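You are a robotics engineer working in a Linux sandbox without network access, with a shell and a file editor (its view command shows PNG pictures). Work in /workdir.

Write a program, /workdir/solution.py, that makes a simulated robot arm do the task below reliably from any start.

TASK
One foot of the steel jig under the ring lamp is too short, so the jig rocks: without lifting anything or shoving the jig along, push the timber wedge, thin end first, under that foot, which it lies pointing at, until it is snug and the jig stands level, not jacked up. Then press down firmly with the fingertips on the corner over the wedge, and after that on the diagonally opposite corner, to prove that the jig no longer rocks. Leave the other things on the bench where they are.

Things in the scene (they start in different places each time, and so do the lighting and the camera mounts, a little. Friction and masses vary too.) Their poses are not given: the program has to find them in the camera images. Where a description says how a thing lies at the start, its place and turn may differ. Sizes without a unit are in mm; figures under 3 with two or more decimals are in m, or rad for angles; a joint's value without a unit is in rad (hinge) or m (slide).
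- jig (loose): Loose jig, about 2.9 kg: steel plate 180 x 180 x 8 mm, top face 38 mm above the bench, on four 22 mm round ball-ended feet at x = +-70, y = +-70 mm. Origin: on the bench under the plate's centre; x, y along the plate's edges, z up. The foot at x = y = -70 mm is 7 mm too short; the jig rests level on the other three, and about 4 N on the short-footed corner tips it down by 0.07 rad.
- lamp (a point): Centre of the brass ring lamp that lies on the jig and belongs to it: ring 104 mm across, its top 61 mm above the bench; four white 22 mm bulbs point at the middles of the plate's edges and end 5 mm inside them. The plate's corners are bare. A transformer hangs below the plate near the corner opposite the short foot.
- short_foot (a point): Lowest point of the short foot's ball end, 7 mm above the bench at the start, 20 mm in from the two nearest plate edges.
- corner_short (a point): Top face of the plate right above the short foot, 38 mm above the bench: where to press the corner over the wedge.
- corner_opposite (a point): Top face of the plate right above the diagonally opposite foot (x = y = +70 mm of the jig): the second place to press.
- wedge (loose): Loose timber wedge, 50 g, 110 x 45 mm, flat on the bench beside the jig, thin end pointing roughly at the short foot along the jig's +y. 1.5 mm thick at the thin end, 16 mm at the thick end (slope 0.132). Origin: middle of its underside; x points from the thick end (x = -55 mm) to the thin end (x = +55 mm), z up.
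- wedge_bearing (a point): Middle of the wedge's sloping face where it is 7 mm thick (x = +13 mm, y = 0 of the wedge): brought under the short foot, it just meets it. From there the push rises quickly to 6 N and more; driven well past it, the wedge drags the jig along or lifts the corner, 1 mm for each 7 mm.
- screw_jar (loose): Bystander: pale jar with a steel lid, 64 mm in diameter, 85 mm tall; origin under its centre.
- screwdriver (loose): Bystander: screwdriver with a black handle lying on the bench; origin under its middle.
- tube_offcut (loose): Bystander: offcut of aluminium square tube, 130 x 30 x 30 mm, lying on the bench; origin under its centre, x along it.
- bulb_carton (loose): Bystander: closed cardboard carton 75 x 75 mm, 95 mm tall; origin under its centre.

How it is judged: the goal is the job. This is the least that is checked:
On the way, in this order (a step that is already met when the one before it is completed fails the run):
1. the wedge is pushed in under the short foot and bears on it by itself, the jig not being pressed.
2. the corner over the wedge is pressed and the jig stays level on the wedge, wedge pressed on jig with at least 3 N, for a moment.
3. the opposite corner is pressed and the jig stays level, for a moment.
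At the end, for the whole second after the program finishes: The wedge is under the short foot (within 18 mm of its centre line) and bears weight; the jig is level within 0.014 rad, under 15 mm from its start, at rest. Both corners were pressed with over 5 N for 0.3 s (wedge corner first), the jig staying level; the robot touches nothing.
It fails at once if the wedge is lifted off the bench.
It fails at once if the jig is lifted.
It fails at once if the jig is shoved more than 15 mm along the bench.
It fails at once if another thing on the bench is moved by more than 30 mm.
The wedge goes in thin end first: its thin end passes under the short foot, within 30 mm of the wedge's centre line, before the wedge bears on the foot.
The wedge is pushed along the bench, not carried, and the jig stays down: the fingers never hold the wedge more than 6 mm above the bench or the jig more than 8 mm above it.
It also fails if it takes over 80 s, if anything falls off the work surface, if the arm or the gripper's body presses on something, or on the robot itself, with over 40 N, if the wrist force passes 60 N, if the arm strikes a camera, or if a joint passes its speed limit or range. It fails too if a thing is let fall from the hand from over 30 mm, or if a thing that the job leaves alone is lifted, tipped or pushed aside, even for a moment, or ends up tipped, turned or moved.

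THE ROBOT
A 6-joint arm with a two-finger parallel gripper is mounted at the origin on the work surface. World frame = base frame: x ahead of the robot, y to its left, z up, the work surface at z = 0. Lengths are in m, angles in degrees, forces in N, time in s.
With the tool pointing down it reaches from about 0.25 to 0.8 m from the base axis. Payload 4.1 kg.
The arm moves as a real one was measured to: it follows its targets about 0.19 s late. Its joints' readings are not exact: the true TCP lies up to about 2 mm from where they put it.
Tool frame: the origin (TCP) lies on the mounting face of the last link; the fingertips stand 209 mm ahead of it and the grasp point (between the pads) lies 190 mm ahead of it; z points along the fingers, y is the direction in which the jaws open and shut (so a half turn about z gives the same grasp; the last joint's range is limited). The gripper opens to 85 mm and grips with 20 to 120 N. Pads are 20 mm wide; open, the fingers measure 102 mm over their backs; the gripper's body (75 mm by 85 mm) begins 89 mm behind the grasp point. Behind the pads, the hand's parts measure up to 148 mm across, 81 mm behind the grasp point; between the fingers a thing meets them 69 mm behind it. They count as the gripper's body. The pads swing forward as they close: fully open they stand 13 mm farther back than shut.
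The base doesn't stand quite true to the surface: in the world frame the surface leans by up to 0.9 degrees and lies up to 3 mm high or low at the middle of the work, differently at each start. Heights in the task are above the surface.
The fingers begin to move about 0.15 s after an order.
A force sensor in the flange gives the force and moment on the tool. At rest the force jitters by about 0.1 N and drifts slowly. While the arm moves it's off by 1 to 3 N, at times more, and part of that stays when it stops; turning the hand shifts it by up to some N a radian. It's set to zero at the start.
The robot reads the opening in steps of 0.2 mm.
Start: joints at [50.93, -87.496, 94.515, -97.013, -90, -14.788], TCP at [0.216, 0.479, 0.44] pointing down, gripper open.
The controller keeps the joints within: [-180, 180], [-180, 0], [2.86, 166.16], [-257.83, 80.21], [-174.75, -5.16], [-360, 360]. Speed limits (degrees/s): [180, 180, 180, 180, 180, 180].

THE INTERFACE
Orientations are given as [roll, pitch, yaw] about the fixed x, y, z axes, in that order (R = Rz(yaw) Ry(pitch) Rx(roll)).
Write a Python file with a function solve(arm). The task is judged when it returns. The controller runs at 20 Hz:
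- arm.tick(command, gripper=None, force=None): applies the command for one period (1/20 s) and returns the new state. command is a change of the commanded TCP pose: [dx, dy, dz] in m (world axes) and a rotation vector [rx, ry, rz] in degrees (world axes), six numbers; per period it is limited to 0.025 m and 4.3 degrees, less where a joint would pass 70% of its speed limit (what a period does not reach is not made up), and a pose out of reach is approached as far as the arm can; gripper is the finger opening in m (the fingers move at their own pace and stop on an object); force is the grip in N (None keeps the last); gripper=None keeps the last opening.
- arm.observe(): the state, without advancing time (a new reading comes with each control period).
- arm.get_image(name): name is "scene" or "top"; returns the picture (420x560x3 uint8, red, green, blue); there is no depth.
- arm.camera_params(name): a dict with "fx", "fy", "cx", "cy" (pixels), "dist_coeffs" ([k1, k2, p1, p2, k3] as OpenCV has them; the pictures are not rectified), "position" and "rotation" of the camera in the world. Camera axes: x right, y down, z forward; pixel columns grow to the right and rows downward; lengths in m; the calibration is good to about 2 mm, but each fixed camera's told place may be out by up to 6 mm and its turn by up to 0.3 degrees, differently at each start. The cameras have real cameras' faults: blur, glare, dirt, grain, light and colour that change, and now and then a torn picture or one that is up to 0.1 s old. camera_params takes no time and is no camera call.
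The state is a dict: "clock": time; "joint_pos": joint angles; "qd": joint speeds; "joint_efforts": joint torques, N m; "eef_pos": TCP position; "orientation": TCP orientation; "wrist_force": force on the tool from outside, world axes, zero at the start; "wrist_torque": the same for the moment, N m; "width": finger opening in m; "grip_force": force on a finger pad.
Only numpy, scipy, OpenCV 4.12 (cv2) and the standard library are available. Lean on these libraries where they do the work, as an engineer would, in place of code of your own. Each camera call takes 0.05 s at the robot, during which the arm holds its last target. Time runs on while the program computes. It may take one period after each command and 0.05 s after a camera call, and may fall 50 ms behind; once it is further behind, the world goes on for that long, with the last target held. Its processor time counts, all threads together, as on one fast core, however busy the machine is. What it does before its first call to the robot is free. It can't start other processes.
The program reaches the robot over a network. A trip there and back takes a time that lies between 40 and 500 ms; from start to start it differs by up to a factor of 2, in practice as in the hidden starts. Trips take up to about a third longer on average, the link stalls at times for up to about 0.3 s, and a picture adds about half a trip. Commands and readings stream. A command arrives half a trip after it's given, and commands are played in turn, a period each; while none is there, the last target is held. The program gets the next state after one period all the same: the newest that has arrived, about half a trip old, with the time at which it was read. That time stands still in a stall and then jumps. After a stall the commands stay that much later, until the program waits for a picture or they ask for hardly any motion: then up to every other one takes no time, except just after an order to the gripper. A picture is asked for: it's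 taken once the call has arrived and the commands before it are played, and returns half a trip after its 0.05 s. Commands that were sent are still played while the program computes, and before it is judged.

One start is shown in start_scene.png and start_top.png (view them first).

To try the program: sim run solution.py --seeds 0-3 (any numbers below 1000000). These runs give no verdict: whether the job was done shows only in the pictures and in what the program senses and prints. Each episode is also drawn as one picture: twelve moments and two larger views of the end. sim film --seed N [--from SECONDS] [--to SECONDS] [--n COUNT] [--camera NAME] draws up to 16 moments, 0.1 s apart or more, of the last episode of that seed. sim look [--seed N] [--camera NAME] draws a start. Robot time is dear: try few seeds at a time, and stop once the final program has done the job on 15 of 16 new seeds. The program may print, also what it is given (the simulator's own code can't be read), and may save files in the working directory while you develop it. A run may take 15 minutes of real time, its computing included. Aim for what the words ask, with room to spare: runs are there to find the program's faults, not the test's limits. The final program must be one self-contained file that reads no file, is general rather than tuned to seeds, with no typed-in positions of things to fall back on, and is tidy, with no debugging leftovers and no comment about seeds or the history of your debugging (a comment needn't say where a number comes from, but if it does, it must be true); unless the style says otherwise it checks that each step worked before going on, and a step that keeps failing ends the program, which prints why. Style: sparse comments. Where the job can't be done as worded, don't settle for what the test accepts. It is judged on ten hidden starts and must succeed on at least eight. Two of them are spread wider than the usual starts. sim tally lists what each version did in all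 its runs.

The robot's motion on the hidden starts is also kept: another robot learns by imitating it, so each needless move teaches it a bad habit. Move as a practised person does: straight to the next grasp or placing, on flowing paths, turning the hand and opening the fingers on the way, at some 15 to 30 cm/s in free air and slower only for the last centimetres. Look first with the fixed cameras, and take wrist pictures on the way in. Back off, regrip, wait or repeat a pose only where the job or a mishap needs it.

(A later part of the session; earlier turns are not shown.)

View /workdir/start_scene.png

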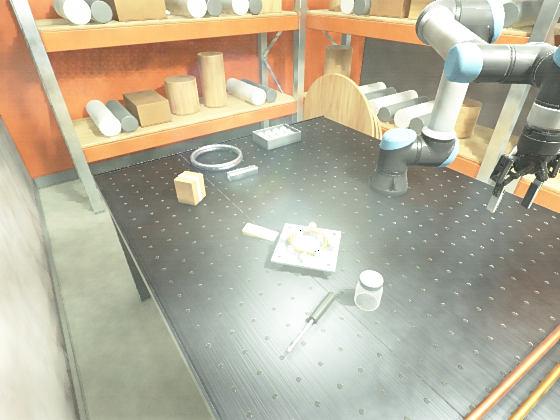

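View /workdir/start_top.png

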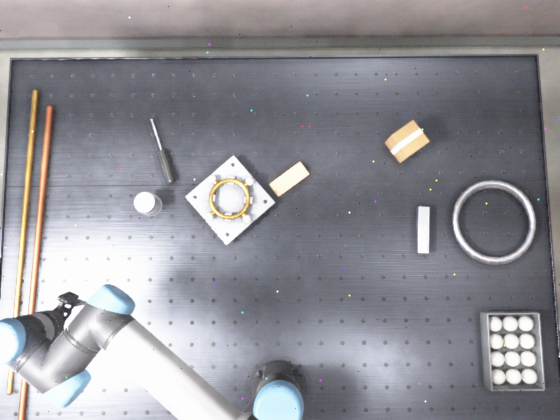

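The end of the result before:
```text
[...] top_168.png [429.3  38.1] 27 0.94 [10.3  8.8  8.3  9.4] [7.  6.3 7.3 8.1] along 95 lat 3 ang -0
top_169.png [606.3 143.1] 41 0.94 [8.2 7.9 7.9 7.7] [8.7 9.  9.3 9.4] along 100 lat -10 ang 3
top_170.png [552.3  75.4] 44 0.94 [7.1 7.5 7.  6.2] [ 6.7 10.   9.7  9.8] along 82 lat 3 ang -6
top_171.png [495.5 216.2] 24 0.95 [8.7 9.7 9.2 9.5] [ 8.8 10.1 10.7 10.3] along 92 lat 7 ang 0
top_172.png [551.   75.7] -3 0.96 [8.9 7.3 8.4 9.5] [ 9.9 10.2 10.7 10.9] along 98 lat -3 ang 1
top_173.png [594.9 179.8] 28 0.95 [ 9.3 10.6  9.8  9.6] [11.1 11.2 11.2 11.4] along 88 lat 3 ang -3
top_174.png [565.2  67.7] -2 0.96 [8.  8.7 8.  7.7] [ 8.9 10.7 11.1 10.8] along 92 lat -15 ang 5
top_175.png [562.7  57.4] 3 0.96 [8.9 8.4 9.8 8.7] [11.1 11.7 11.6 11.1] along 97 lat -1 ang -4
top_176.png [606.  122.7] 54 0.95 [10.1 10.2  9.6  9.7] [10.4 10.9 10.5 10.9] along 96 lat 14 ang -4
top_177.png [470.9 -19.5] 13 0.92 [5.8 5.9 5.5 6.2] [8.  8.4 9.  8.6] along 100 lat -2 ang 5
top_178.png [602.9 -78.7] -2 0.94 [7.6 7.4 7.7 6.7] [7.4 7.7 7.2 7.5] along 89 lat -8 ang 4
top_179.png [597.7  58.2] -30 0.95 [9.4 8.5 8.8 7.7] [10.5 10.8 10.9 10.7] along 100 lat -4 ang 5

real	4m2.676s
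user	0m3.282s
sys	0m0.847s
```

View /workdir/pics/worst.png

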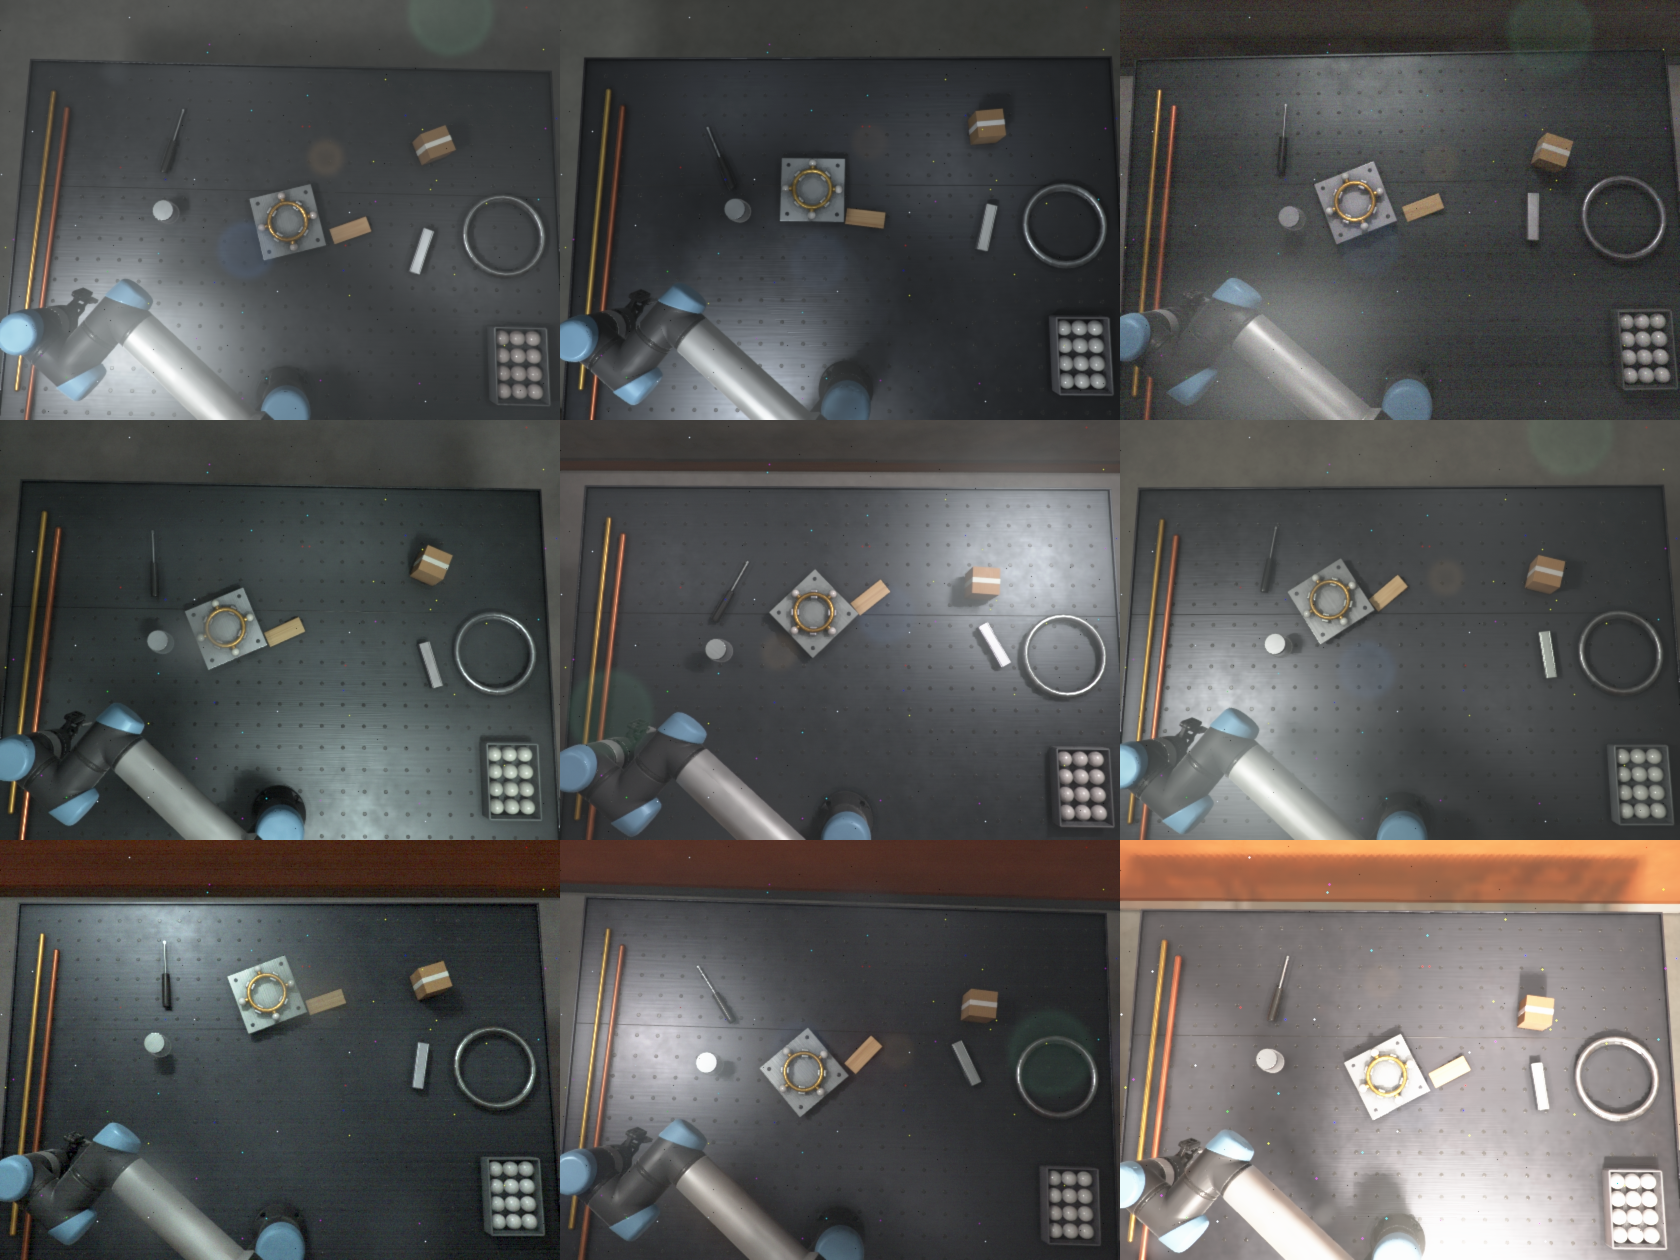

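```bash
cd /workdir; cat > solution.py <<'E'
"""Push a wedge under the short foot of a rocking jig, then press both corners to prove it."""
import cv2
import numpy as np
from scipy.interpolate import BPoly
from scipy.optimize import minimize
from scipy.spatial.transform import Rotation

cv2.setNumThreads(1)

PLATE_HALF, PLATE_TOP, FOOT = 0.090, 0.038, 0.070
RING_RADIUS, RING_HEIGHT = 0.052, 0.055
WEDGE_HALF_LENGTH, WEDGE_HALF_WIDTH = 0.055, 0.0225
WEDGE_THIN, WEDGE_THICK, WEDGE_BEARING = 0.0015, 0.016, 0.013
FINGER_LENGTH, FINGER_HALF_WIDTH = 0.209, 0.011

PERIOD = 0.05
TRAVEL_SPEED, PUSH_SPEED, ACCELERATION = 0.28, 0.06, 0.5
PUSH_HEIGHT, PUSH_OPENING = 0.0075, 0.020
SNUG_SEARCH, SNUG_SPEED, SNUG_DEPTH = 0.015, 0.007, 0.003
PRESS_SEARCH, PRESS_SPEED, PRESS_DEPTH = 0.010, 0.004, 0.0012
BEARING_FORCE, TOUCH_FORCE, FIRM_FORCE, FORCE_LIMIT = 1.2, 2.5, 9.0, 45.0
MAX_GIVE, MAX_SHIFT = 0.0012, 0.015
UP = np.array([0.0, 0.0, 1.0])


class Failure(Exception):
    pass


def at(point, height):
    return np.array([point[0], point[1], height])


def grid(*axes):
    return np.stack(np.meshgrid(*axes, indexing="ij"), -1)


def place(poses, points):
    """Points (n, 3) of a thing at poses (..., 3) of x, y, yaw, as world points (..., n, 3)."""
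    x, y, yaw = np.moveaxis(np.asarray(poses, float)[..., None], -2, 0)
    px, py, pz = np.asarray(points, float).T
    c, s = np.cos(yaw), np.sin(yaw)
    return np.stack(np.broadcast_arrays(x + c * px - s * py, y + s * px + c * py, pz), -1)


class View:
    """A fresh picture from a fixed camera, to be sampled at world points."""

    def __init__(self, arm, name):
        params = arm.camera_params(name)
        self.origin = np.asarray(params["position"], float)
        self.axes = Rotation.from_euler("xyz", params["rotation"], degrees=True).as_matrix()
        self.matrix = np.array([[params["fx"], 0, params["cx"]], [0, params["fy"], params["cy"]], [0, 0, 1]])
        picture = cv2.undistort(arm.get_image(name), self.matrix, np.asarray(params["dist_coeffs"], float))
        r, g, b = cv2.split(cv2.GaussianBlur(picture.astype(np.float32), (0, 0), 0.6))
        self.grey = (r + g + b) / 3
        self.yellow = (r + g) / 2 - b
        self.timber = r + (r - b) / 2

    def sample(self, layer, points):
        rays = (points - self.origin) @ (self.axes @ self.matrix.T)
        pixels = (rays[..., :2] / rays[..., 2:]).astype(np.float32).reshape(-1, points.shape[-2], 2)
        values = cv2.remap(layer, pixels, None, cv2.INTER_LINEAR, borderMode=cv2.BORDER_REPLICATE)
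        return values.reshape(points.shape[:-1])


def find_ring(view, centre, span, cell=0.001):
    """Centre of the brass ring within span of centre, or None."""
    half, reach = round((RING_RADIUS + 0.02) / cell), round(span / cell)
    ticks = np.arange(-half, half + 1) * cell
    radius = np.linalg.norm(grid(ticks, ticks), axis=-1)
    template = np.exp(-0.5 * ((radius - RING_RADIUS) / 0.005) ** 2).astype(np.float32)
    ticks = np.arange(-half - reach, half + reach + 1) * cell
    points = grid(centre[0] + ticks, centre[1] + ticks, [RING_HEIGHT])[:, :, 0]
    match = cv2.matchTemplate(view.sample(view.yellow, points), template, cv2.TM_CCOEFF_NORMED)
    _, score, _, (column, row) = cv2.minMaxLoc(match)
    return points[row + half, column + half] if score > 0.55 else None


def fit_face(view, layer, half_size, end_heights, stations, guesses):
    """Pose of a rectangular top face that is brighter than its surroundings, or None."""
    normals = np.array([[1, 0], [0, 1], [-1, 0], [0, -1]])[:, None]
    edges = (normals + normals[..., ::-1] * stations[:, None]) * half_size
    xy = np.stack([edges - 0.003 * normals, edges + 0.003 * normals]).reshape(-1, 2)
    probes = np.column_stack([xy, np.interp(xy[:, 0], [-half_size[0], half_size[0]], end_heights)])

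    def contrast(poses):
        inside, outside = np.split(view.sample(layer, place(poses, probes)), 2, axis=-1)
        step = inside - outside
        return (step / np.sqrt(np.abs(step) + 10)).mean(-1)

    guesses = guesses.reshape(-1, 3)
    best = guesses[np.argmax(contrast(guesses))]
    simplex = best + np.vstack([np.zeros(3), np.diag([0.002, 0.002, 0.03])])
    fit = minimize(lambda pose: -contrast(pose), best, method="Nelder-Mead",
                   options={"initial_simplex": simplex, "xatol": 2e-4, "fatol": 0.02})
    return fit.x if -fit.fun > 3.5 else None


def find_jig_and_wedge(view):
    """Poses of the jig and the wedge as two rows, or None."""
    ring = find_ring(view, (0.4, 0.0), 0.5, cell=0.004)
    if ring is None:
        return None
    shifts = np.array([-0.003, 0, 0.003])
    stations = np.linspace(0.25, 0.9, 10)
    plate = fit_face(view, view.grey, (PLATE_HALF, PLATE_HALF), (PLATE_TOP, PLATE_TOP), np.r_[-stations, stations],
                     grid(ring[0] + shifts, ring[1] + shifts, np.radians(np.arange(0, 90, 2))))
    if plate is None:
        return None
    # The plate is square: only the wedge tells which quarter turn is the jig's.
    turns = plate + np.outer(np.arange(4), [0, 0, np.pi / 2])
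    beside = grid(np.arange(-0.028, 0.029, 0.004) - FOOT, -np.arange(0.125, 0.23, 0.004),
                  np.radians(np.arange(66, 115, 4)))
    guesses = place(turns, beside.reshape(-1, 3))
    guesses[..., 2] += turns[:, 2:]
    wedge = fit_face(view, view.timber, (WEDGE_HALF_LENGTH, WEDGE_HALF_WIDTH), (WEDGE_THICK, WEDGE_THIN),
                     np.linspace(-0.85, 0.85, 8), guesses)
    if wedge is None:
        return None
    return np.array([turns[np.argmax(np.sin(wedge[2] - turns[:, 2]))], wedge])


def ring_from_side(arm, near):
    for _ in range(3):
        view = View(arm, "scene")
        ring = find_ring(view, near, 0.035)
        if ring is not None:
            return view, ring
    return None, None


def survey(arm):
    """Poses of the jig and the wedge, and where the scene camera sees the ring (None if it can't)."""
    seen = []
    for _ in range(8):
        top = View(arm, "top")
        poses = find_jig_and_wedge(top)
        if poses is None:
            continue
        marks = place(poses, [[0.05, 0, 0], [-0.05, 0, 0]])
        if any(np.abs(marks - earlier).max() < 0.002 for earlier in seen):
            break
        seen.append(marks)
    else:
        raise Failure("no two top pictures agree on where the jig and the wedge are")

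    # Each camera's told pose is off by some mm: shift both things to where the two sight lines agree best.
    top_ring = at(poses[0], RING_HEIGHT)
    side, side_ring = ring_from_side(arm, top_ring)
    if side is not None:
        sights = [(top_ring - view.origin) / np.linalg.norm(top_ring - view.origin) for view in (top, side)]
        top_weight, side_weight = (np.eye(2) - np.outer(s[:2], s[:2]) for s in sights)
        poses[:, :2] += np.linalg.solve(top_weight + side_weight, side_weight @ (side_ring - top_ring)[:2])
    return poses[0], poses[1], side_ring


class Hand:
    """Moves the fingertips of the downward-pointing gripper."""

    def __init__(self, arm):
        self.arm = arm
        self.state = arm.observe()
        self.target = self.tip
        self.attitude = Rotation.from_euler("xyz", self.state["orientation"], degrees=True)
        self.speed = 0.0

    @property
    def tip(self):
        return self.state["eef_pos"] - FINGER_LENGTH * UP

    def step(self, target, turn=(0, 0, 0), opening=None):
        """One control period; True if it brought a new reading."""
        clock = self.state["clock"]
        self.state = self.arm.tick(np.r_[target - self.target, np.degrees(turn)], gripper=opening)
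        self.target = target
        if np.linalg.norm(self.state["wrist_force"]) > FORCE_LIMIT:
            raise Failure("the hand met too much force")
        return self.state["clock"] > clock

    def glide(self, points, speed, end_speed=0.0, yaw=None, opening=None):
        """Follow the Bezier curve through the control points, turning and setting the fingers on the way."""
        curve = BPoly(np.array([self.target, *points])[:, None], [0, 1])(np.linspace(0, 1, 300))
        steps = np.linalg.norm(np.diff(curve, axis=0), axis=1)
        arc = np.r_[0, np.cumsum(steps)]
        speeds = np.minimum(speed, np.sqrt(np.minimum(self.speed ** 2 + 2 * ACCELERATION * arc,
                                                      end_speed ** 2 + 2 * ACCELERATION * (arc[-1] - arc))))
        times = np.r_[0, np.cumsum(2 * steps / (speeds[1:] + speeds[:-1]))]
        count = max(1, round(times[-1] / PERIOD))
        phases = np.linspace(0, 1, count + 1)
        path = np.column_stack([np.interp(phases[1:] * times[-1], times, axis) for axis in curve.T])
        attitude = self.attitude if yaw is None else Rotation.from_euler("xyz", [np.pi, 0, yaw])
        turn = (attitude * self.attitude.inv()).as_rotvec()
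        shares = np.diff(0.5 - 0.5 * np.cos(np.pi * np.minimum(phases / 0.85, 1)))
        for i, (point, share) in enumerate(zip(path, shares)):
            self.step(point, share * turn, opening if i == count // 3 else None)
        self.attitude, self.speed = attitude, end_speed

    def resistance(self, direction):
        return -self.state["wrist_force"] @ direction

    def feel(self, direction, limit, speed, lead, threshold):
        """Creep until the resistance rises by threshold: (place of contact, force before it), or None at limit.

        Readings come late, so the target never gets more than lead beyond the last place known to be free.
        """
        start = self.target @ direction
        forces = []
        self.speed = 0.0
        for _ in range(round(20 / PERIOD)):
            reached = self.tip @ direction
            if reached > limit @ direction:
                return None
            room = max(reached, start) + lead - self.target @ direction
            fresh = self.step(self.target + direction * np.clip(room, 0, speed * PERIOD))
            if fresh and self.tip @ direction > start - 0.003:
                forces.append(self.resistance(direction))
                if min(forces[-2:]) - np.median(forces) > threshold:
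                    return self.tip, np.median(forces)
        raise Failure("the arm does not follow its commands")

    def lean(self, direction, goal, seconds):
        """Bring the target level with goal along direction; the resistance over the given time once there."""
        forces, trail = [], []
        for _ in range(round(6 / PERIOD)):
            gap = (goal - self.target) @ direction
            fresh = self.step(self.target + direction * np.clip(gap, -0.0004, 0.0004))
            if fresh and abs(gap) < 1e-6:
                trail.append(self.tip @ direction)
                if forces or (len(trail) >= 4 and np.ptp(trail[-4:]) < 0.0003):
                    forces.append(self.resistance(direction))
                if len(forces) * PERIOD >= seconds:
                    return np.array(forces)
        raise Failure("the arm does not come to rest")


def push_wedge(hand, landing, snug, direction):
    """Come down behind the wedge and push it until it bears; the place where it began to."""
    yaw = np.arctan2(direction[1], direction[0])
    cruise = at(landing, max(0.9 * hand.target[2], 0.12))
    rise = [] if hand.target[2] > 0.12 else [at(hand.target, 0.12)]
    hand.glide([*rise, cruise, landing + 0.02 * UP], TRAVEL_SPEED, PUSH_SPEED, yaw, PUSH_OPENING)
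    hand.glide([landing, landing + 0.012 * direction], PUSH_SPEED, PUSH_SPEED)
    if (snug - hand.target) @ direction > SNUG_SEARCH + 0.001:
        hand.glide([snug - SNUG_SEARCH * direction], PUSH_SPEED, SNUG_SPEED)
    for _ in range(3):
        felt = hand.feel(direction, snug + SNUG_SEARCH * direction, SNUG_SPEED, SNUG_DEPTH, BEARING_FORCE)
        if felt is None:
            break
        # The jig starts to slide at a few N, so the last bit is set by distance, not by force.
        contact, free = felt
        push = hand.lean(direction, contact + SNUG_DEPTH * direction, 0.15).mean() - free
        if push > BEARING_FORCE:
            print(f"wedge bears {1000 * (contact - snug) @ direction:+.1f} mm from the expected place, "
                  f"pushed home with {push:.1f} N")
            return contact
    raise Failure("the wedge does not come to bear under the foot")


def press_corner(hand, name):
    """Press the plate below the fingertips firmly; the height of its top, or None if the corner gives way."""
    felt = hand.feel(-UP, at(hand.target, PLATE_TOP - PRESS_SEARCH), PRESS_SPEED, 0.002, TOUCH_FORCE)
    if felt is None:
        return None
    contact, free = felt
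    for depth in PRESS_DEPTH * np.array([1, 1.5, 2]):
        force = hand.lean(-UP, contact - depth * UP, 0.6).min() - free
        give = contact[2] - hand.tip[2]
        print(f"{name} corner, {1000 * contact[2]:.1f} mm high, gives {1000 * give:.1f} mm under {force:.1f} N")
        if give > MAX_GIVE:
            break
        if force > FIRM_FORCE:
            return contact[2]
    return None


def level_jig(arm, hand):
    jig, wedge, ring = survey(arm)
    short, opposite = place(jig, [[-FOOT, -FOOT, PUSH_HEIGHT], [FOOT, FOOT, PUSH_HEIGHT]])
    heel = place(wedge, [[-WEDGE_HALF_LENGTH, 0, PUSH_HEIGHT]])[0]
    # Two spread fingers square the wedge to the push, which aims it at the foot.
    direction = (short - heel) / np.linalg.norm(short - heel)
    snug = short - (WEDGE_HALF_LENGTH + WEDGE_BEARING + FINGER_HALF_WIDTH) * direction
    landing = heel - (FINGER_HALF_WIDTH + 0.022) * direction

    for _ in range(2):
        contact = push_wedge(hand, landing, snug, direction)
        back = hand.target - 0.015 * direction
        hand.glide([back, at(back, 0.11), at(short, 0.10), at(short, PLATE_TOP + 0.006)],
                   TRAVEL_SPEED, PRESS_SPEED, opening=0.0)
        height = press_corner(hand, "wedge")
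        if height is not None:
            break
        snug = contact + SNUG_SEARCH * direction
        landing = contact - 0.022 * direction
    else:
        raise Failure("the corner over the wedge still gives way")

    hand.glide([at(short, 0.12), at(opposite, 0.12), at(opposite, height + 0.005)], TRAVEL_SPEED, PRESS_SPEED)
    if press_corner(hand, "opposite") is None:
        raise Failure("the opposite corner gives way")
    hand.glide([at(opposite, 0.15)], TRAVEL_SPEED)

    if ring is not None:
        _, ring_now = ring_from_side(arm, ring)
        if ring_now is not None:
            shift = np.linalg.norm(ring_now - ring)
            print(f"the jig is {1000 * shift:.0f} mm from its start")
            if shift > MAX_SHIFT:
                raise Failure("the jig was shoved along")


def solve(arm):
    hand = Hand(arm)
    try:
        level_jig(arm, hand)
        print("done: the jig stands firm on the wedge")
    except Failure as reason:
        print(f"stopped: {reason}")
        while hand.target[2] < 0.12:
            hand.target = hand.target + 0.005 * UP
            arm.tick(np.r_[0.005 * UP, 0, 0, 0])
E
cat > devtail.py <<'E'

import pickle
_solve=solve
def solve(arm):
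    log=[]
    class A:
        def __getattr__(s,k): return getattr(arm,k)
        def tick(s,c,**k):
            st=arm.tick(c,**k); log.append((np.array(c),st)); return st
    st0=arm.observe()
    res={}
    global survey
    sv=survey
    def survey(a):
        r=sv(a); res['s']=r; return r
    v0=View(arm,'top'); p0=find_jig_and_wedge(v0)
    _solve(A())
    print('t end',arm.observe()['clock'])
    for i in range(30): arm.tick([-.008,.011,.002,0,0,0])
    for i in range(8): arm.tick([0]*6)
    v=View(arm,'top'); s=np.linspace(.25,.9,10); sh=np.arange(-.012,.013,.003)
    j=fit_face(v,v.grey,(.09,.09),(.038,.038),np.r_[-s,s],grid(p0[0,0]+sh,p0[0,1]+sh,p0[0,2]+np.radians(np.arange(-10,11,2))))
    print('jig moved',np.round((j-p0[0])*[1e3,1e3,57.3],1))
    P=place(j,grid(-.07-np.arange(-.06,.06,.0004),-.07-np.arange(-.05,.1,.0004),[.012]).reshape(-1,3)); P=P.reshape(300,-1,3)
    im=arm.get_image('top'); crop=np.dstack([v.sample(im[...,c].astype('f4'),P) for c in (2,1,0)]).astype('u1').copy()
    cv2.line(crop,(0,150),(374,150),(0,0,255)); cv2.line(crop,(295,0),(295,299),(0,0,255))
    k=round(p0[0,0]*1e3); cv2.imwrite('/workdir/data/w%d.png'%k,crop); print('key',k)
    pickle.dump(dict(log=log,st0=st0,s=res['s']),open('/workdir/data/r%d.pkl'%k,'wb'))
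E
cat solution.py devtail.py > dev.py; sim run dev.py --seeds 1-3
```

```text
seed 1: ran (21.67 s, 0.11 s of it while the program computed)
  peaks (forces smoothed over 0.04 s; joint_speed as a share of its limit): {'wrist_N': 25.65, 'joint_speed': 0.41}
  printed:
    wedge bears -5.5 mm from the expected place, pushed home with 4.0 N
    wedge corner, 37.5 mm high, gives 0.3 mm under 20.5 N
    opposite corner, 37.5 mm high, gives 0.2 mm under 15.2 N
    the jig is 1 mm from its start
    done: the jig stands firm on the wedge
    t end 17.8
    jig moved [-1.  -0.7 -1.2]
    key 475
seed 2: ran (24.23 s, 0.17 s of it while the program computed)
  peaks (forces smoothed over 0.04 s; joint_speed as a share of its limit): {'wrist_N': 28.4, 'joint_speed': 0.33}
  printed:
    wedge bears -4.4 mm from the expected place, pushed home with 3.5 N
    wedge corner, 36.0 mm high, gives 0.3 mm under 18.7 N
    opposite corner, 38.3 mm high, gives 0.2 mm under 14.0 N
    the jig is 1 mm from its start
    done: the jig stands firm on the wedge
    t end 20.025
    jig moved [0.3 0.7 0.2]
    key 551
seed 3: ran (24.29 s, 0.1 s of it while the program computed)
  peaks (forces smoothed over 0.04 s; joint_speed as a share of its limit): {'wrist_N': 24.79, 'joint_speed': 0.27}
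  printed:
    wedge bears +1.6 mm from the expected place, pushed home with 4.2 N
    wedge corner, 34.6 mm high, gives 0.3 mm under 17.4 N
    opposite corner, 37.9 mm high, gives 0.2 mm under 11.0 N
    the jig is 1 mm from its start
    done: the jig stands firm on the wedge
    t end 20.2167
    jig moved [ 0.4  0.2 -0. ]
    key 619
seed 1 drawn, picture: /workdir/pics/film_16_1.png
seed 2 drawn, picture: /workdir/pics/film_16_2.png
seed 3 drawn, picture: /workdir/pics/film_16_3.png
3 run
```

```bash
cd /workdir; cat > pl2.py <<'E'
import pickle,sys,numpy as np
np.set_printoptions(precision=1,suppress=True,linewidth=200)
d=pickle.load(open(sys.argv[1],'rb')); jig=d['s'][0]; c,s=np.cos(jig[2]),np.sin(jig[2]); B=np.array([[c,s,0],[-s,c,0],[0,0,1]]); o=np.r_[jig[:2],.209]
p=d['st0']['eef_pos'].copy()
for i,(cm,st) in enumerate(d['log']):
    p+=cm[:3]
    if i%int(sys.argv[2])==0: print(i,'%.2f'%st['clock'],B@(p-o)*1e3,'v%.0f'%(np.linalg.norm(cm[:3])*2e4),B@(st['eef_pos']-o)*1e3,B@st['wrist_force'],'%.0f'%(st['width']*1e3))
E
python3 pl2.py data/r551.pkl 3; python3 -c "
import cv2,numpy as np
cv2.imwrite('pics/w.png',np.hstack([cv2.imread('data/w%d.png'%k) for k in (475,551,619)]))"
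```

View /workdir/pics/w.png

```text
0 1.76 [-226.6  474.7  230.6] v35 [-226.9  476.5  230.7] [ 0.2 -0.3 -0. ] 85
3 1.93 [-224.9  466.8  230.3] v85 [-226.9  476.5  230.7] [ 0.  -0.1  0.1] 85
6 2.09 [-220.6  446.8  229.6] v160 [-226.9  476.2  230.6] [-0.1  0.2  0.1] 85
9 2.25 [-214.1  416.   228.4] v235 [-226.1  472.6  230.5] [-0.9  0.7  0.2] 85
12 2.40 [-205.6  376.2  226.5] v278 [-223.9  462.8  230.2] [-0.5  1.   0.3] 85
15 2.55 [-197.   335.4  224.2] v278 [-219.6  443.2  229.5] [-0.8  0.8  0.3] 85
18 2.70 [-188.3  294.6  221.6] v278 [-212.9  413.4  228.4] [-0.6  0.4  0.1] 85
21 2.83 [-179.7  253.8  218.4] v278 [-206.2  382.9  227.1] [-1.4  0.6 -1. ] 85
24 3.00 [-171.1  213.1  214.8] v278 [-196.2  336.5  224.5] [ 0.2 -0.1  0.6] 85
27 3.13 [-162.4  172.5  210.6] v278 [-188.5  300.5  222.1] [0.3 0.3 0.5] 85
30 3.30 [-153.8  131.9  205.8] v278 [-178.9  255.3  218.6] [ 0.2 -0.5  0.2] 83
33 3.44 [-145.2   91.4  200.3] v278 [-170.7  217.   215.2] [-0.1  1.   0.6] 62
36 3.60 [-136.7   51.   193.8] v278 [-161.6  174.2  210.7] [-0.1  0.5  0.4] 38
39 3.73 [-128.1   10.8  186.4] v278 [-154.5  140.5  206.7] [-0.6  0.2  0.6] 21
42 3.89 [-119.7  -29.2  177.6] v278 [-144.9   95.6  200.7] [0.3 1.2 0.6] 20
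45 4.03 [-111.3  -68.8  167.3] v278 [-136.9   57.5  194.7] [ 1.5  0.  -0.5] 20
48 4.20 [-103.  -107.8  154.9] v278 [-127.4   12.9  186.5] [-0.1  1.4  0.5] 20
51 4.33 [ -94.9 -145.8  139.6] v278 [-119.9  -22.6  178.9] [ 1.3  0.8 -0.2] 20
54 4.47 [ -87.2 -182.1  120.4] v278 [-112.5  -57.9  170. ] [-0.1  2.   0.4] 20
57 4.65 [ -80.3 -214.6   95.3] v278 [-102.4 -105.6  155.2] [0.3 0.3 0.9] 20
60 4.73 [ -75.7 -236.3   66.2] v220 [ -97.9 -126.9  147.1] [1.2 0.4 1.5] 20
63 4.93 [ -74.1 -244.3   41.9] v146 [ -87.7 -175.9  122.9] [-0.3  0.9  0.1] 20
66 5.09 [ -73.8 -245.5   27.5] v72 [ -82.1 -204.5  102.7] [ 0.5  0.3 -0.8] 20
69 5.21 [ -73.8 -244.7   18.8] v58 [ -79.2 -218.4   89.8] [0.  0.4 0.1] 20
72 5.39 [ -73.7 -241.3   10.8] v58 [ -75.3 -237.    60.2] [ 0.2  1.3 -0.4] 20
75 5.55 [ -73.5 -233.5    7.5] v58 [ -74.1 -243.5   38.7] [-0.   0.7 -0.1] 20
78 5.69 [ -73.3 -224.4    7.5] v60 [ -73.8 -244.8   26.6] [0.7 0.7 0. ] 20
81 5.83 [ -73.1 -215.4    7.5] v60 [ -73.7 -243.7   17.7] [0.5 0.6 0.4] 20
84 5.99 [ -72.9 -206.4    7.5] v60 [ -73.6 -238.7   10.6] [ 0.3  0.5 -0.1] 20
87 6.15 [ -72.8 -197.3    7.5] v60 [ -73.5 -230.5    8.1] [ 0.5  0.9 -0.1] 20
90 6.25 [ -72.6 -188.3    7.5] v60 [ -73.3 -224.7    7.7] [ 0.4 -0.1 -0.1] 20
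93 6.43 [ -72.4 -179.2    7.5] v60 [ -73.1 -213.8    7.6] [0.6 0.2 0. ] 20
96 6.59 [ -72.2 -170.2    7.5] v60 [ -72.9 -204.2    7.5] [0.2 0.2 0. ] 20
99 6.74 [ -72.  -164.     7.5] v20 [ -72.7 -195.2    7.5] [ 1.1  0.2 -0.1] 20
102 6.90 [ -72.  -162.9    7.5] v7 [ -72.4 -185.7    7.5] [0.3 0.3 0.4] 20
105 7.05 [ -72.  -161.9    7.5] v7 [ -72.3 -176.6    7.5] [0.3 0.4 0.2] 20
108 7.20 [ -72.  -161.     7.5] v4 [ -72.1 -168.5    7.6] [0.2 0.5 0.4] 20
111 7.32 [ -72.  -161.     7.5] v0 [ -72.  -165.1    7.5] [-0.5  0.5  0.1] 20
114 7.47 [ -72.  -160.6    7.5] v7 [ -72.  -163.1    7.5] [0.1 0.4 0.2] 20
117 7.65 [ -71.9 -159.6    7.5] v7 [ -72.  -161.7    7.5] [0.  0.2 0.1] 20
120 7.79 [ -71.9 -158.5    7.5] v7 [ -72.  -161.2    7.5] [0.2 0.5 0.1] 20
123 7.91 [ -71.9 -158.     7.5] v1 [ -72.  -160.8    7.5] [ 0.1  0.3 -0. ] 20
126 8.08 [ -71.9 -157.1    7.5] v7 [ -71.9 -159.7    7.5] [0.2 0.5 0.4] 20
129 8.20 [ -71.9 -156.1    7.5] v5 [ -71.9 -158.9    7.5] [0.4 0.3 0.4] 20
132 8.40 [ -71.8 -155.2    7.5] v7 [ -71.9 -158.     7.5] [0.4 0.3 0.1] 20
135 8.50 [ -71.8 -154.5    7.5] v4 [ -71.9 -157.4    7.5] [ 0.5  0.1 -0. ] 20
138 8.70 [ -71.8 -153.8    7.5] v7 [ -71.9 -156.3    7.5] [ 0.4 -0.   0.1] 20
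141 8.85 [ -71.8 -152.7    7.5] v7 [ -71.8 -155.4    7.5] [ 0.4 -0.   0.1] 20
144 8.95 [ -71.8 -151.9    7.5] v4 [ -71.8 -154.9    7.5] [ 0.5 -0.3 -0.1] 20
147 9.13 [ -71.8 -151.4    7.5] v7 [ -71.8 -154.1    7.5] [ 0.4 -0.9 -0.3] 20
150 9.29 [ -71.7 -150.4    7.5] v7 [ -71.8 -153.1    7.6] [ 0.4 -1.6 -0.5] 20
153 9.42 [ -71.7 -150.4    7.5] v0 [ -71.8 -152.4    7.6] [ 0.1 -2.  -0.6] 20
156 9.60 [ -71.7 -150.4    7.5] v0 [ -71.8 -151.4    7.6] [ 0.2 -3.  -0.8] 20
159 9.75 [ -71.7 -150.4    7.5] v0 [ -71.8 -150.8    7.6] [ 0.2 -3.3 -0.6] 20
162 9.88 [ -71.7 -150.4    7.5] v0 [ -71.8 -150.7    7.6] [ 0.3 -3.1 -0.9] 20
165 10.04 [ -71.8 -151.     7.6] v12 [ -71.8 -150.7    7.6] [ 0.1 -2.9 -0.7] 20
168 10.16 [ -71.9 -155.8   14.8] v84 [ -71.8 -150.6    7.6] [ 0.2 -3.1 -0.9] 20
171 10.35 [ -71.9 -155.6   34.5] v157 [ -71.8 -150.7    7.6] [-0.  -2.8 -0.9] 20
174 10.47 [ -71.6 -143.3   62.4] v229 [ -71.8 -151.7    8.2] [ 0.1  0.7 -0.9] 20
177 10.65 [ -70.9 -110.4   81.5] v256 [ -71.8 -155.2   17.8] [ 1.   0.7 -1.4] 20
180 10.80 [-70.3 -81.6  71.7] v184 [ -71.6 -153.2   37.2] [ 0.1 -0.3 -0.3] 16
183 10.94 [-70.  -71.3  54.3] v112 [ -71.  -139.5   61. ] [ 0.1 -0.8  0.7] 0
186 11.09 [-70.  -70.   44.8] v40 [ -70.3 -111.    75.2] [-0.2  1.1  1.5] 0
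189 11.24 [-70.  -70.   43.6] v4 [-69.9 -86.7  69.7] [0.  1.  0.9] 0
192 11.40 [-70. -70.  43.] v4 [-69.9 -74.4  55.6] [0.3 0.8 0.3] 0
195 11.55 [-70.  -70.   42.4] v4 [-70.  -71.   47.1] [0.4 0.8 0.1] 0
198 11.68 [-70. -70.  42.] v0 [-70.  -70.3  44.5] [ 0.2  0.5 -0.1] 0
201 11.82 [-70.  -70.   41.8] v4 [-70.  -70.1  43.3] [0.5 0.4 0.4] 0
204 11.99 [-70.  -70.   41.2] v4 [-70.  -70.   42.5] [0.4 0.6 0.6] 0
207 12.15 [-70.  -70.   40.6] v4 [-70.  -70.   42.1] [0.7 0.7 0.5] 0
210 12.24 [-70. -70.  40.] v4 [-70.  -70.   41.9] [0.7 0.5 0.3] 0
213 12.45 [-70.  -70.   39.6] v4 [-70.  -70.   41.2] [0.6 0.5 0.3] 0
216 12.57 [-70. -70.  39.] v4 [-70.  -70.   40.7] [0.7 0.5 0.3] 0
219 12.74 [-70.  -70.   38.4] v4 [-70.  -70.   40.1] [0.5 0.6 0.4] 0
222 12.87 [-70.  -70.   37.8] v3 [-70.  -70.   39.7] [0.3 0.8 0.7] 0
225 12.99 [-70.  -70.   37.4] v2 [-70.  -70.   39.2] [0.4 0.4 0.5] 0
228 13.15 [-70.  -70.   36.8] v4 [-70.  -70.   38.6] [0.5 0.5 0.4] 0
231 13.35 [-70.  -70.   36.2] v4 [-70.  -70.   37.8] [0.2 0.5 0.1] 0
234 13.44 [-70.  -70.   35.7] v3 [-70.  -70.   37.6] [0.3 0.5 0.3] 0
237 13.62 [-70.  -70.   35.2] v4 [-70.  -70.   36.9] [0.3 0.5 0.5] 0
240 13.79 [-70.  -70.   34.6] v4 [-70.  -70.   36.3] [0.3 0.3 0.1] 0
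243 13.92 [-70.  -70.   34.1] v2 [-70. -70.  36.] [-1.6  1.8  6.6] -0
246 14.09 [-70.  -70.   34.8] v0 [-70.  -70.   35.8] [-6.   3.5 16.5] -0
249 14.24 [-70.  -70.   34.8] v0 [-70.  -70.   35.6] [-8.7  5.1 24.7] 0
252 14.40 [-70.  -70.   34.8] v0 [-69.9 -70.   35.6] [-8.   4.7 23.9] 0
255 14.54 [-70.  -70.   34.8] v0 [-69.9 -70.   35.7] [-6.6  4.2 20. ] 0
258 14.70 [-70.  -70.   34.8] v0 [-69.9 -70.   35.7] [-5.8  3.9 19.1] 0
261 14.84 [-70.  -70.   35.5] v15 [-69.9 -70.   35.7] [-5.7  3.7 18.8] 0
264 15.00 [-69.3 -69.3  45.1] v90 [-69.9 -70.   35.7] [-5.6  4.  18.9] 0
267 15.15 [-63.2 -63.2  64.4] v168 [-69.9 -70.   35.7] [-5.5  3.8 18.4] 0
270 15.30 [-45.3 -45.3  85. ] v245 [-70.  -69.9  36.9] [ 0.4  0.9 -0.6] 0
273 15.45 [-17.1 -17.1  97.4] v284 [-68.6 -68.7  46.1] [-0.1  0.2 -0.2] 0
276 15.57 [13.  13.  98.8] v284 [-63.3 -63.7  60.2] [-0.7  0.4 -0.1] 0
279 15.72 [42.  42.  89.4] v275 [-47.7 -48.7  79.2] [0.2 0.1 0.5] 0
282 15.89 [61.6 61.6 71. ] v197 [-19.7 -21.2  93.9] [0.6 0.4 1. ] 0
285 16.04 [69. 69. 52.] v120 [ 9.2  7.6 97. ] [ 0.2 -0.1  0.9] 0
288 16.19 [70.  70.  41.9] v43 [37.  35.6 89.4] [0.9 1.  0.4] 0
291 16.33 [70.  70.  40.6] v4 [56.  55.1 74.2] [1.4 1.3 0.9] 0
294 16.47 [70. 70. 40.] v4 [65.3 64.9 58.4] [ 0.6  0.2 -0.3] 0
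297 16.65 [70.  70.  39.4] v4 [69.2 69.2 44.8] [ 0.4  0.7 -0.1] 0
300 16.79 [70. 70. 39.] v0 [69.8 69.8 41.5] [ 0.2  0.3 -0. ] 0
303 16.91 [70. 70. 39.] v0 [69.9 69.9 40.5] [0.3 0.3 0.6] 0
306 17.09 [70.  70.  38.4] v4 [70.  70.  39.6] [0.2 0.5 0.2] 0
309 17.19 [70.  70.  37.8] v4 [70.  70.  39.3] [0.1 0.5 0.2] 0
312 17.39 [70.  70.  37.2] v4 [70.  70.  38.9] [0.2 0.7 0.2] 0
315 17.51 [70.  70.  36.7] v2 [70.  70.  38.6] [0.3 0.6 0.1] 0
318 17.68 [70.  70.  36.4] v1 [70.  70.  38.3] [-2.7  1.1  7.4] -0
321 17.85 [70.  70.  37.1] v0 [70.  70.1 38.1] [-6.2  1.5 15. ] 0
324 17.98 [70.  70.  37.1] v0 [70.  70.1 38. ] [-8.7  2.1 20. ] 0
327 18.14 [70.  70.  37.1] v0 [70.  70.1 38.1] [-6.2  1.6 16.4] 0
330 18.27 [70.  70.  37.1] v0 [70.  70.  38.1] [-5.2  1.6 14.6] 0
333 18.45 [70.  70.  37.1] v0 [70.  70.  38.1] [-5.   1.4 14.2] 0
336 18.58 [70.  70.  37.7] v13 [70.  70.  38.1] [-5.1  1.4 14.3] 0
339 18.73 [70.  70.  47.1] v88 [70.  70.  38.1] [-4.9  1.5 14.1] 0
342 18.88 [70.  70.  67.8] v163 [70.  70.  38.1] [-4.5  1.3 13. ] 0
345 18.97 [70.  70.  99.3] v231 [70.  70.  38.4] [-0.   0.9  1.6] 0
348 19.19 [ 70.   70.  127.5] v163 [70.  70.  47.1] [ 0.3  0.8 -0.9] 0
351 19.35 [ 70.   70.  144.4] v88 [70.1 70.  61.6] [ 0.2  0.5 -0.8] 0
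354 19.49 [ 70.  70. 150.] v13 [70.2 69.9 80.1] [ 0.3  0.5 -1.4] 0
```

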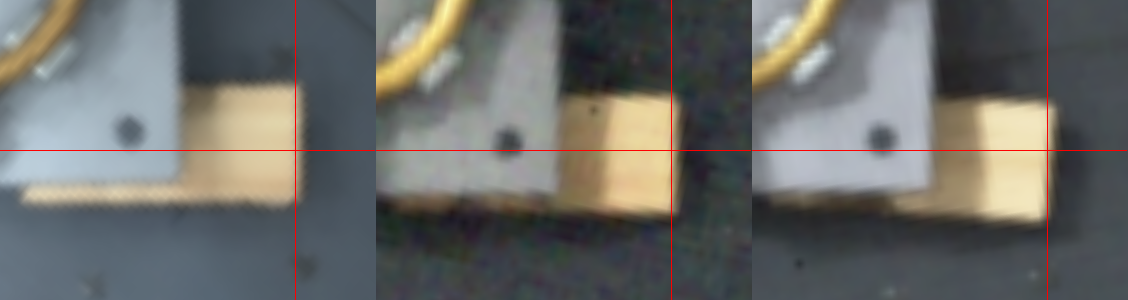

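```bash
cd /workdir; python3 - <<'E'
s=open('solution.py').read()
def r(a,b):
    global s
    assert s.count(a)==1,a
    s=s.replace(a,b)
r("PUSH_HEIGHT, PUSH_OPENING = 0.0075, 0.020","PUSH_HEIGHT, PUSH_OPENING = 0.007, 0.020")
r("SNUG_SEARCH, SNUG_SPEED, SNUG_DEPTH = 0.015, 0.007, 0.003","SNUG_SEARCH, SNUG_SPEED, SNUG_DEPTH = 0.014, 0.007, 0.003")
r("PRESS_SEARCH, PRESS_SPEED, PRESS_DEPTH = 0.010, 0.004, 0.0012","PRESS_SEARCH, PRESS_SPEED, PRESS_LEAD, PRESS_DEPTH = 0.010, 0.004, 0.0018, 0.0013")
r("9.0, 45.0","8.0, 50.0")
r("MAX_GIVE, MAX_SHIFT = 0.0012, 0.015\n","MAX_GIVE, MAX_SHIFT = 0.0012, 0.015\nARM_COMPLIANCE = 0.0001  # m/N\n# From the fingers to the foot when the wedge is first felt, some 4 mm before its bearing point.\nSNUG_REACH = FINGER_HALF_WIDTH + WEDGE_HALF_LENGTH + WEDGE_BEARING + 0.004\n")
r("PRESS_SPEED, 0.002, TOUCH","PRESS_SPEED, PRESS_LEAD, TOUCH")
r("contact - depth * UP, 0.6)","contact - depth * UP, 0.45)")
r("""                if forces or (len(trail) >= 4 and np.ptp(trail[-4:]) < 0.0003):
                    forces.append(self.resistance(direction))
""","""                force = self.resistance(direction)
                arrived = goal @ direction - trail[-1] < 0.0008 + ARM_COMPLIANCE * abs(force)
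                if forces or (arrived and len(trail) >= 4 and np.ptp(trail[-4:]) < 0.0003):
                    forces.append(force)
""")
r("short - (WEDGE_HALF_LENGTH + WEDGE_BEARING + FINGER_HALF_WIDTH) * direction","short - SNUG_REACH * direction")
r("""    landing = heel - (FINGER_HALF_WIDTH + 0.022) * direction
""","""    landing = heel - (FINGER_HALF_WIDTH + 0.022) * direction
    diagonal = opposite - short
""")
r("""        back = hand.target - 0.015""","""        short = contact + SNUG_REACH * direction
        back = hand.target - 0.015""")
r("""        landing = contact - 0.022 * direction
""","""        landing = at(contact - 0.022 * direction, PUSH_HEIGHT)
""")
r("""    hand.glide([at(short, 0.12), at(opp""","""    opposite = short + diagonal
    hand.glide([at(short, 0.12), at(opp""")
r("snug = contact + SNUG_SEARCH * direction","snug = at(contact + SNUG_SEARCH * direction, PUSH_HEIGHT)")
open('solution.py','w').write(s)
E
cat solution.py devtail.py > dev.py; for s in 119 168 163 179; do sim run dev.py --seeds $s; done
cat solution.py > devf.py; cat >> devf.py <<'E'

_pw=push_wedge; _n=[0]
def push_wedge(hand,landing,snug,direction):
    _n[0]+=1
    if _n[0]>1: return _pw(hand,landing,snug,direction)
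    f,l=Hand.feel,Hand.lean
    Hand.feel=lambda s,*a:(s.target.copy(),-5.)
    r=_pw(hand,landing,snug-.004*direction,direction); Hand.feel=f
    return r
E
cat devtail.py >> devf.py; sim run devf.py --seeds 176
```

```text
seed 119: ran (23.62 s, 0.08 s of it while the program computed)
  peaks (forces smoothed over 0.04 s; joint_speed as a share of its limit): {'wrist_N': 29.58, 'joint_speed': 0.33}
  printed:
    wedge bears +0.5 mm from the expected place, pushed home with 3.9 N
    wedge corner, 36.2 mm high, gives 0.3 mm under 24.5 N
    opposite corner, 37.9 mm high, gives 0.2 mm under 15.5 N
    the jig is 0 mm from its start
    done: the jig stands firm on the wedge
    t end 19.5583
    jig moved [-0.   0.2 -0.1]
    key 531
seed 119 drawn, picture: /workdir/pics/film_17_119.png
1 run
seed 168: ran (23.58 s, 0.07 s of it while the program computed)
  peaks (forces smoothed over 0.04 s; joint_speed as a share of its limit): {'wrist_N': 26.38, 'joint_speed': 0.39}
  printed:
    wedge bears +5.7 mm from the expected place, pushed home with 3.3 N
    wedge corner, 37.8 mm high, gives 0.4 mm under 23.1 N
    opposite corner, 40.5 mm high, gives 0.3 mm under 19.6 N
    the jig is 1 mm from its start
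    done: the jig stands firm on the wedge
    t end 19.625
    jig moved [-0.1  0.1 -0.3]
    key 449
seed 168 drawn, picture: /workdir/pics/film_18_168.png
1 run
seed 163: ran (23.2 s, 0.07 s of it while the program computed)
  peaks (forces smoothed over 0.04 s; joint_speed as a share of its limit): {'wrist_N': 18.71, 'joint_speed': 0.32}
  printed:
    wedge bears +1.4 mm from the expected place, pushed home with 3.6 N
    wedge corner, 35.7 mm high, gives 0.2 mm under 16.0 N
    opposite corner, 35.5 mm high, gives 0.2 mm under 12.8 N
    the jig is 1 mm from its start
    done: the jig stands firm on the wedge
    t end 19.3
    jig moved [ 0.   0.3 -0. ]
    key 654
seed 163 drawn, picture: /workdir/pics/film_19_163.png
1 run
seed 179: ran (26.22 s, 0.05 s of it while the program computed)
  peaks (forces smoothed over 0.04 s; joint_speed as a share of its limit): {'wrist_N': 24.58, 'joint_speed': 0.27}
  printed:
    wedge bears +1.9 mm from the expected place, pushed home with 3.9 N
    wedge corner, 34.3 mm high, gives 0.3 mm under 19.9 N
    opposite corner, 32.2 mm high, gives 0.3 mm under 11.9 N
    the jig is 1 mm from its start
    done: the jig stands firm on the wedge
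    t end 21.9417
    jig moved [0.6 0.  0.1]
    key 619
seed 179 drawn, picture: /workdir/pics/film_20_179.png
1 run
seed 176: ran (34.96 s, 0.16 s of it while the program computed)
  peaks (forces smoothed over 0.04 s; joint_speed as a share of its limit): {'wrist_N': 19.27, 'joint_speed': 0.39}
  printed:
    wedge bears -14.0 mm from the expected place, pushed home with 4.4 N
    wedge corner, 36.0 mm high, gives 1.0 mm under 3.4 N
    wedge corner, 36.0 mm high, gives 1.6 mm under 3.5 N
    wedge bears +9.5 mm from the expected place, pushed home with 3.9 N
    wedge corner, 36.2 mm high, gives 0.2 mm under 15.7 N
    opposite corner, 33.7 mm high, gives 0.3 mm under 15.9 N
    the jig is 1 mm from its start
    done: the jig stands firm on the wedge
    t end 30.7917
    jig moved [-0.2  0.3 -0.1]
    key 609
seed 176 drawn, picture: /workdir/pics/film_21_176.png
1 run
```

```bash
cd /workdir; sed -i 's/PUSH_OPENING = 0.007,/PUSH_OPENING = 0.006,/; s/PRESS_DEPTH = 0.010,/PRESS_DEPTH = 0.012,/' solution.py; python3 -c "
import cv2,numpy as np
a=np.hstack([cv2.imread('data/w%d.png'%k) for k in (531,449,654,619,609)])
b=[cv2.resize(cv2.imread('looks/top_%d.png'%k)[90:310,200:520],(625,430)) for k in (156,152,120,178,139,106)]
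cv2.imwrite('pics/w.png',np.vstack([a,np.hstack(b[:3]),np.hstack(b[3:])]))"
```

View /workdir/pics/w.png

```text
Traceback (most recent call last):
  File "<string>", line 5, in <module>
    cv2.imwrite('pics/w.png',np.vstack([a,np.hstack(b[:3]),np.hstack(b[3:])]))
                             ~~~~~~~~~^^^^^^^^^^^^^^^^^^^^^^^^^^^^^^^^^^^^^^^
ValueError: all the input array dimensions except for the concatenation axis must match exactly, but along dimension 1, the array at index 0 has size 1880 and the array at index 1 has size 1875
```

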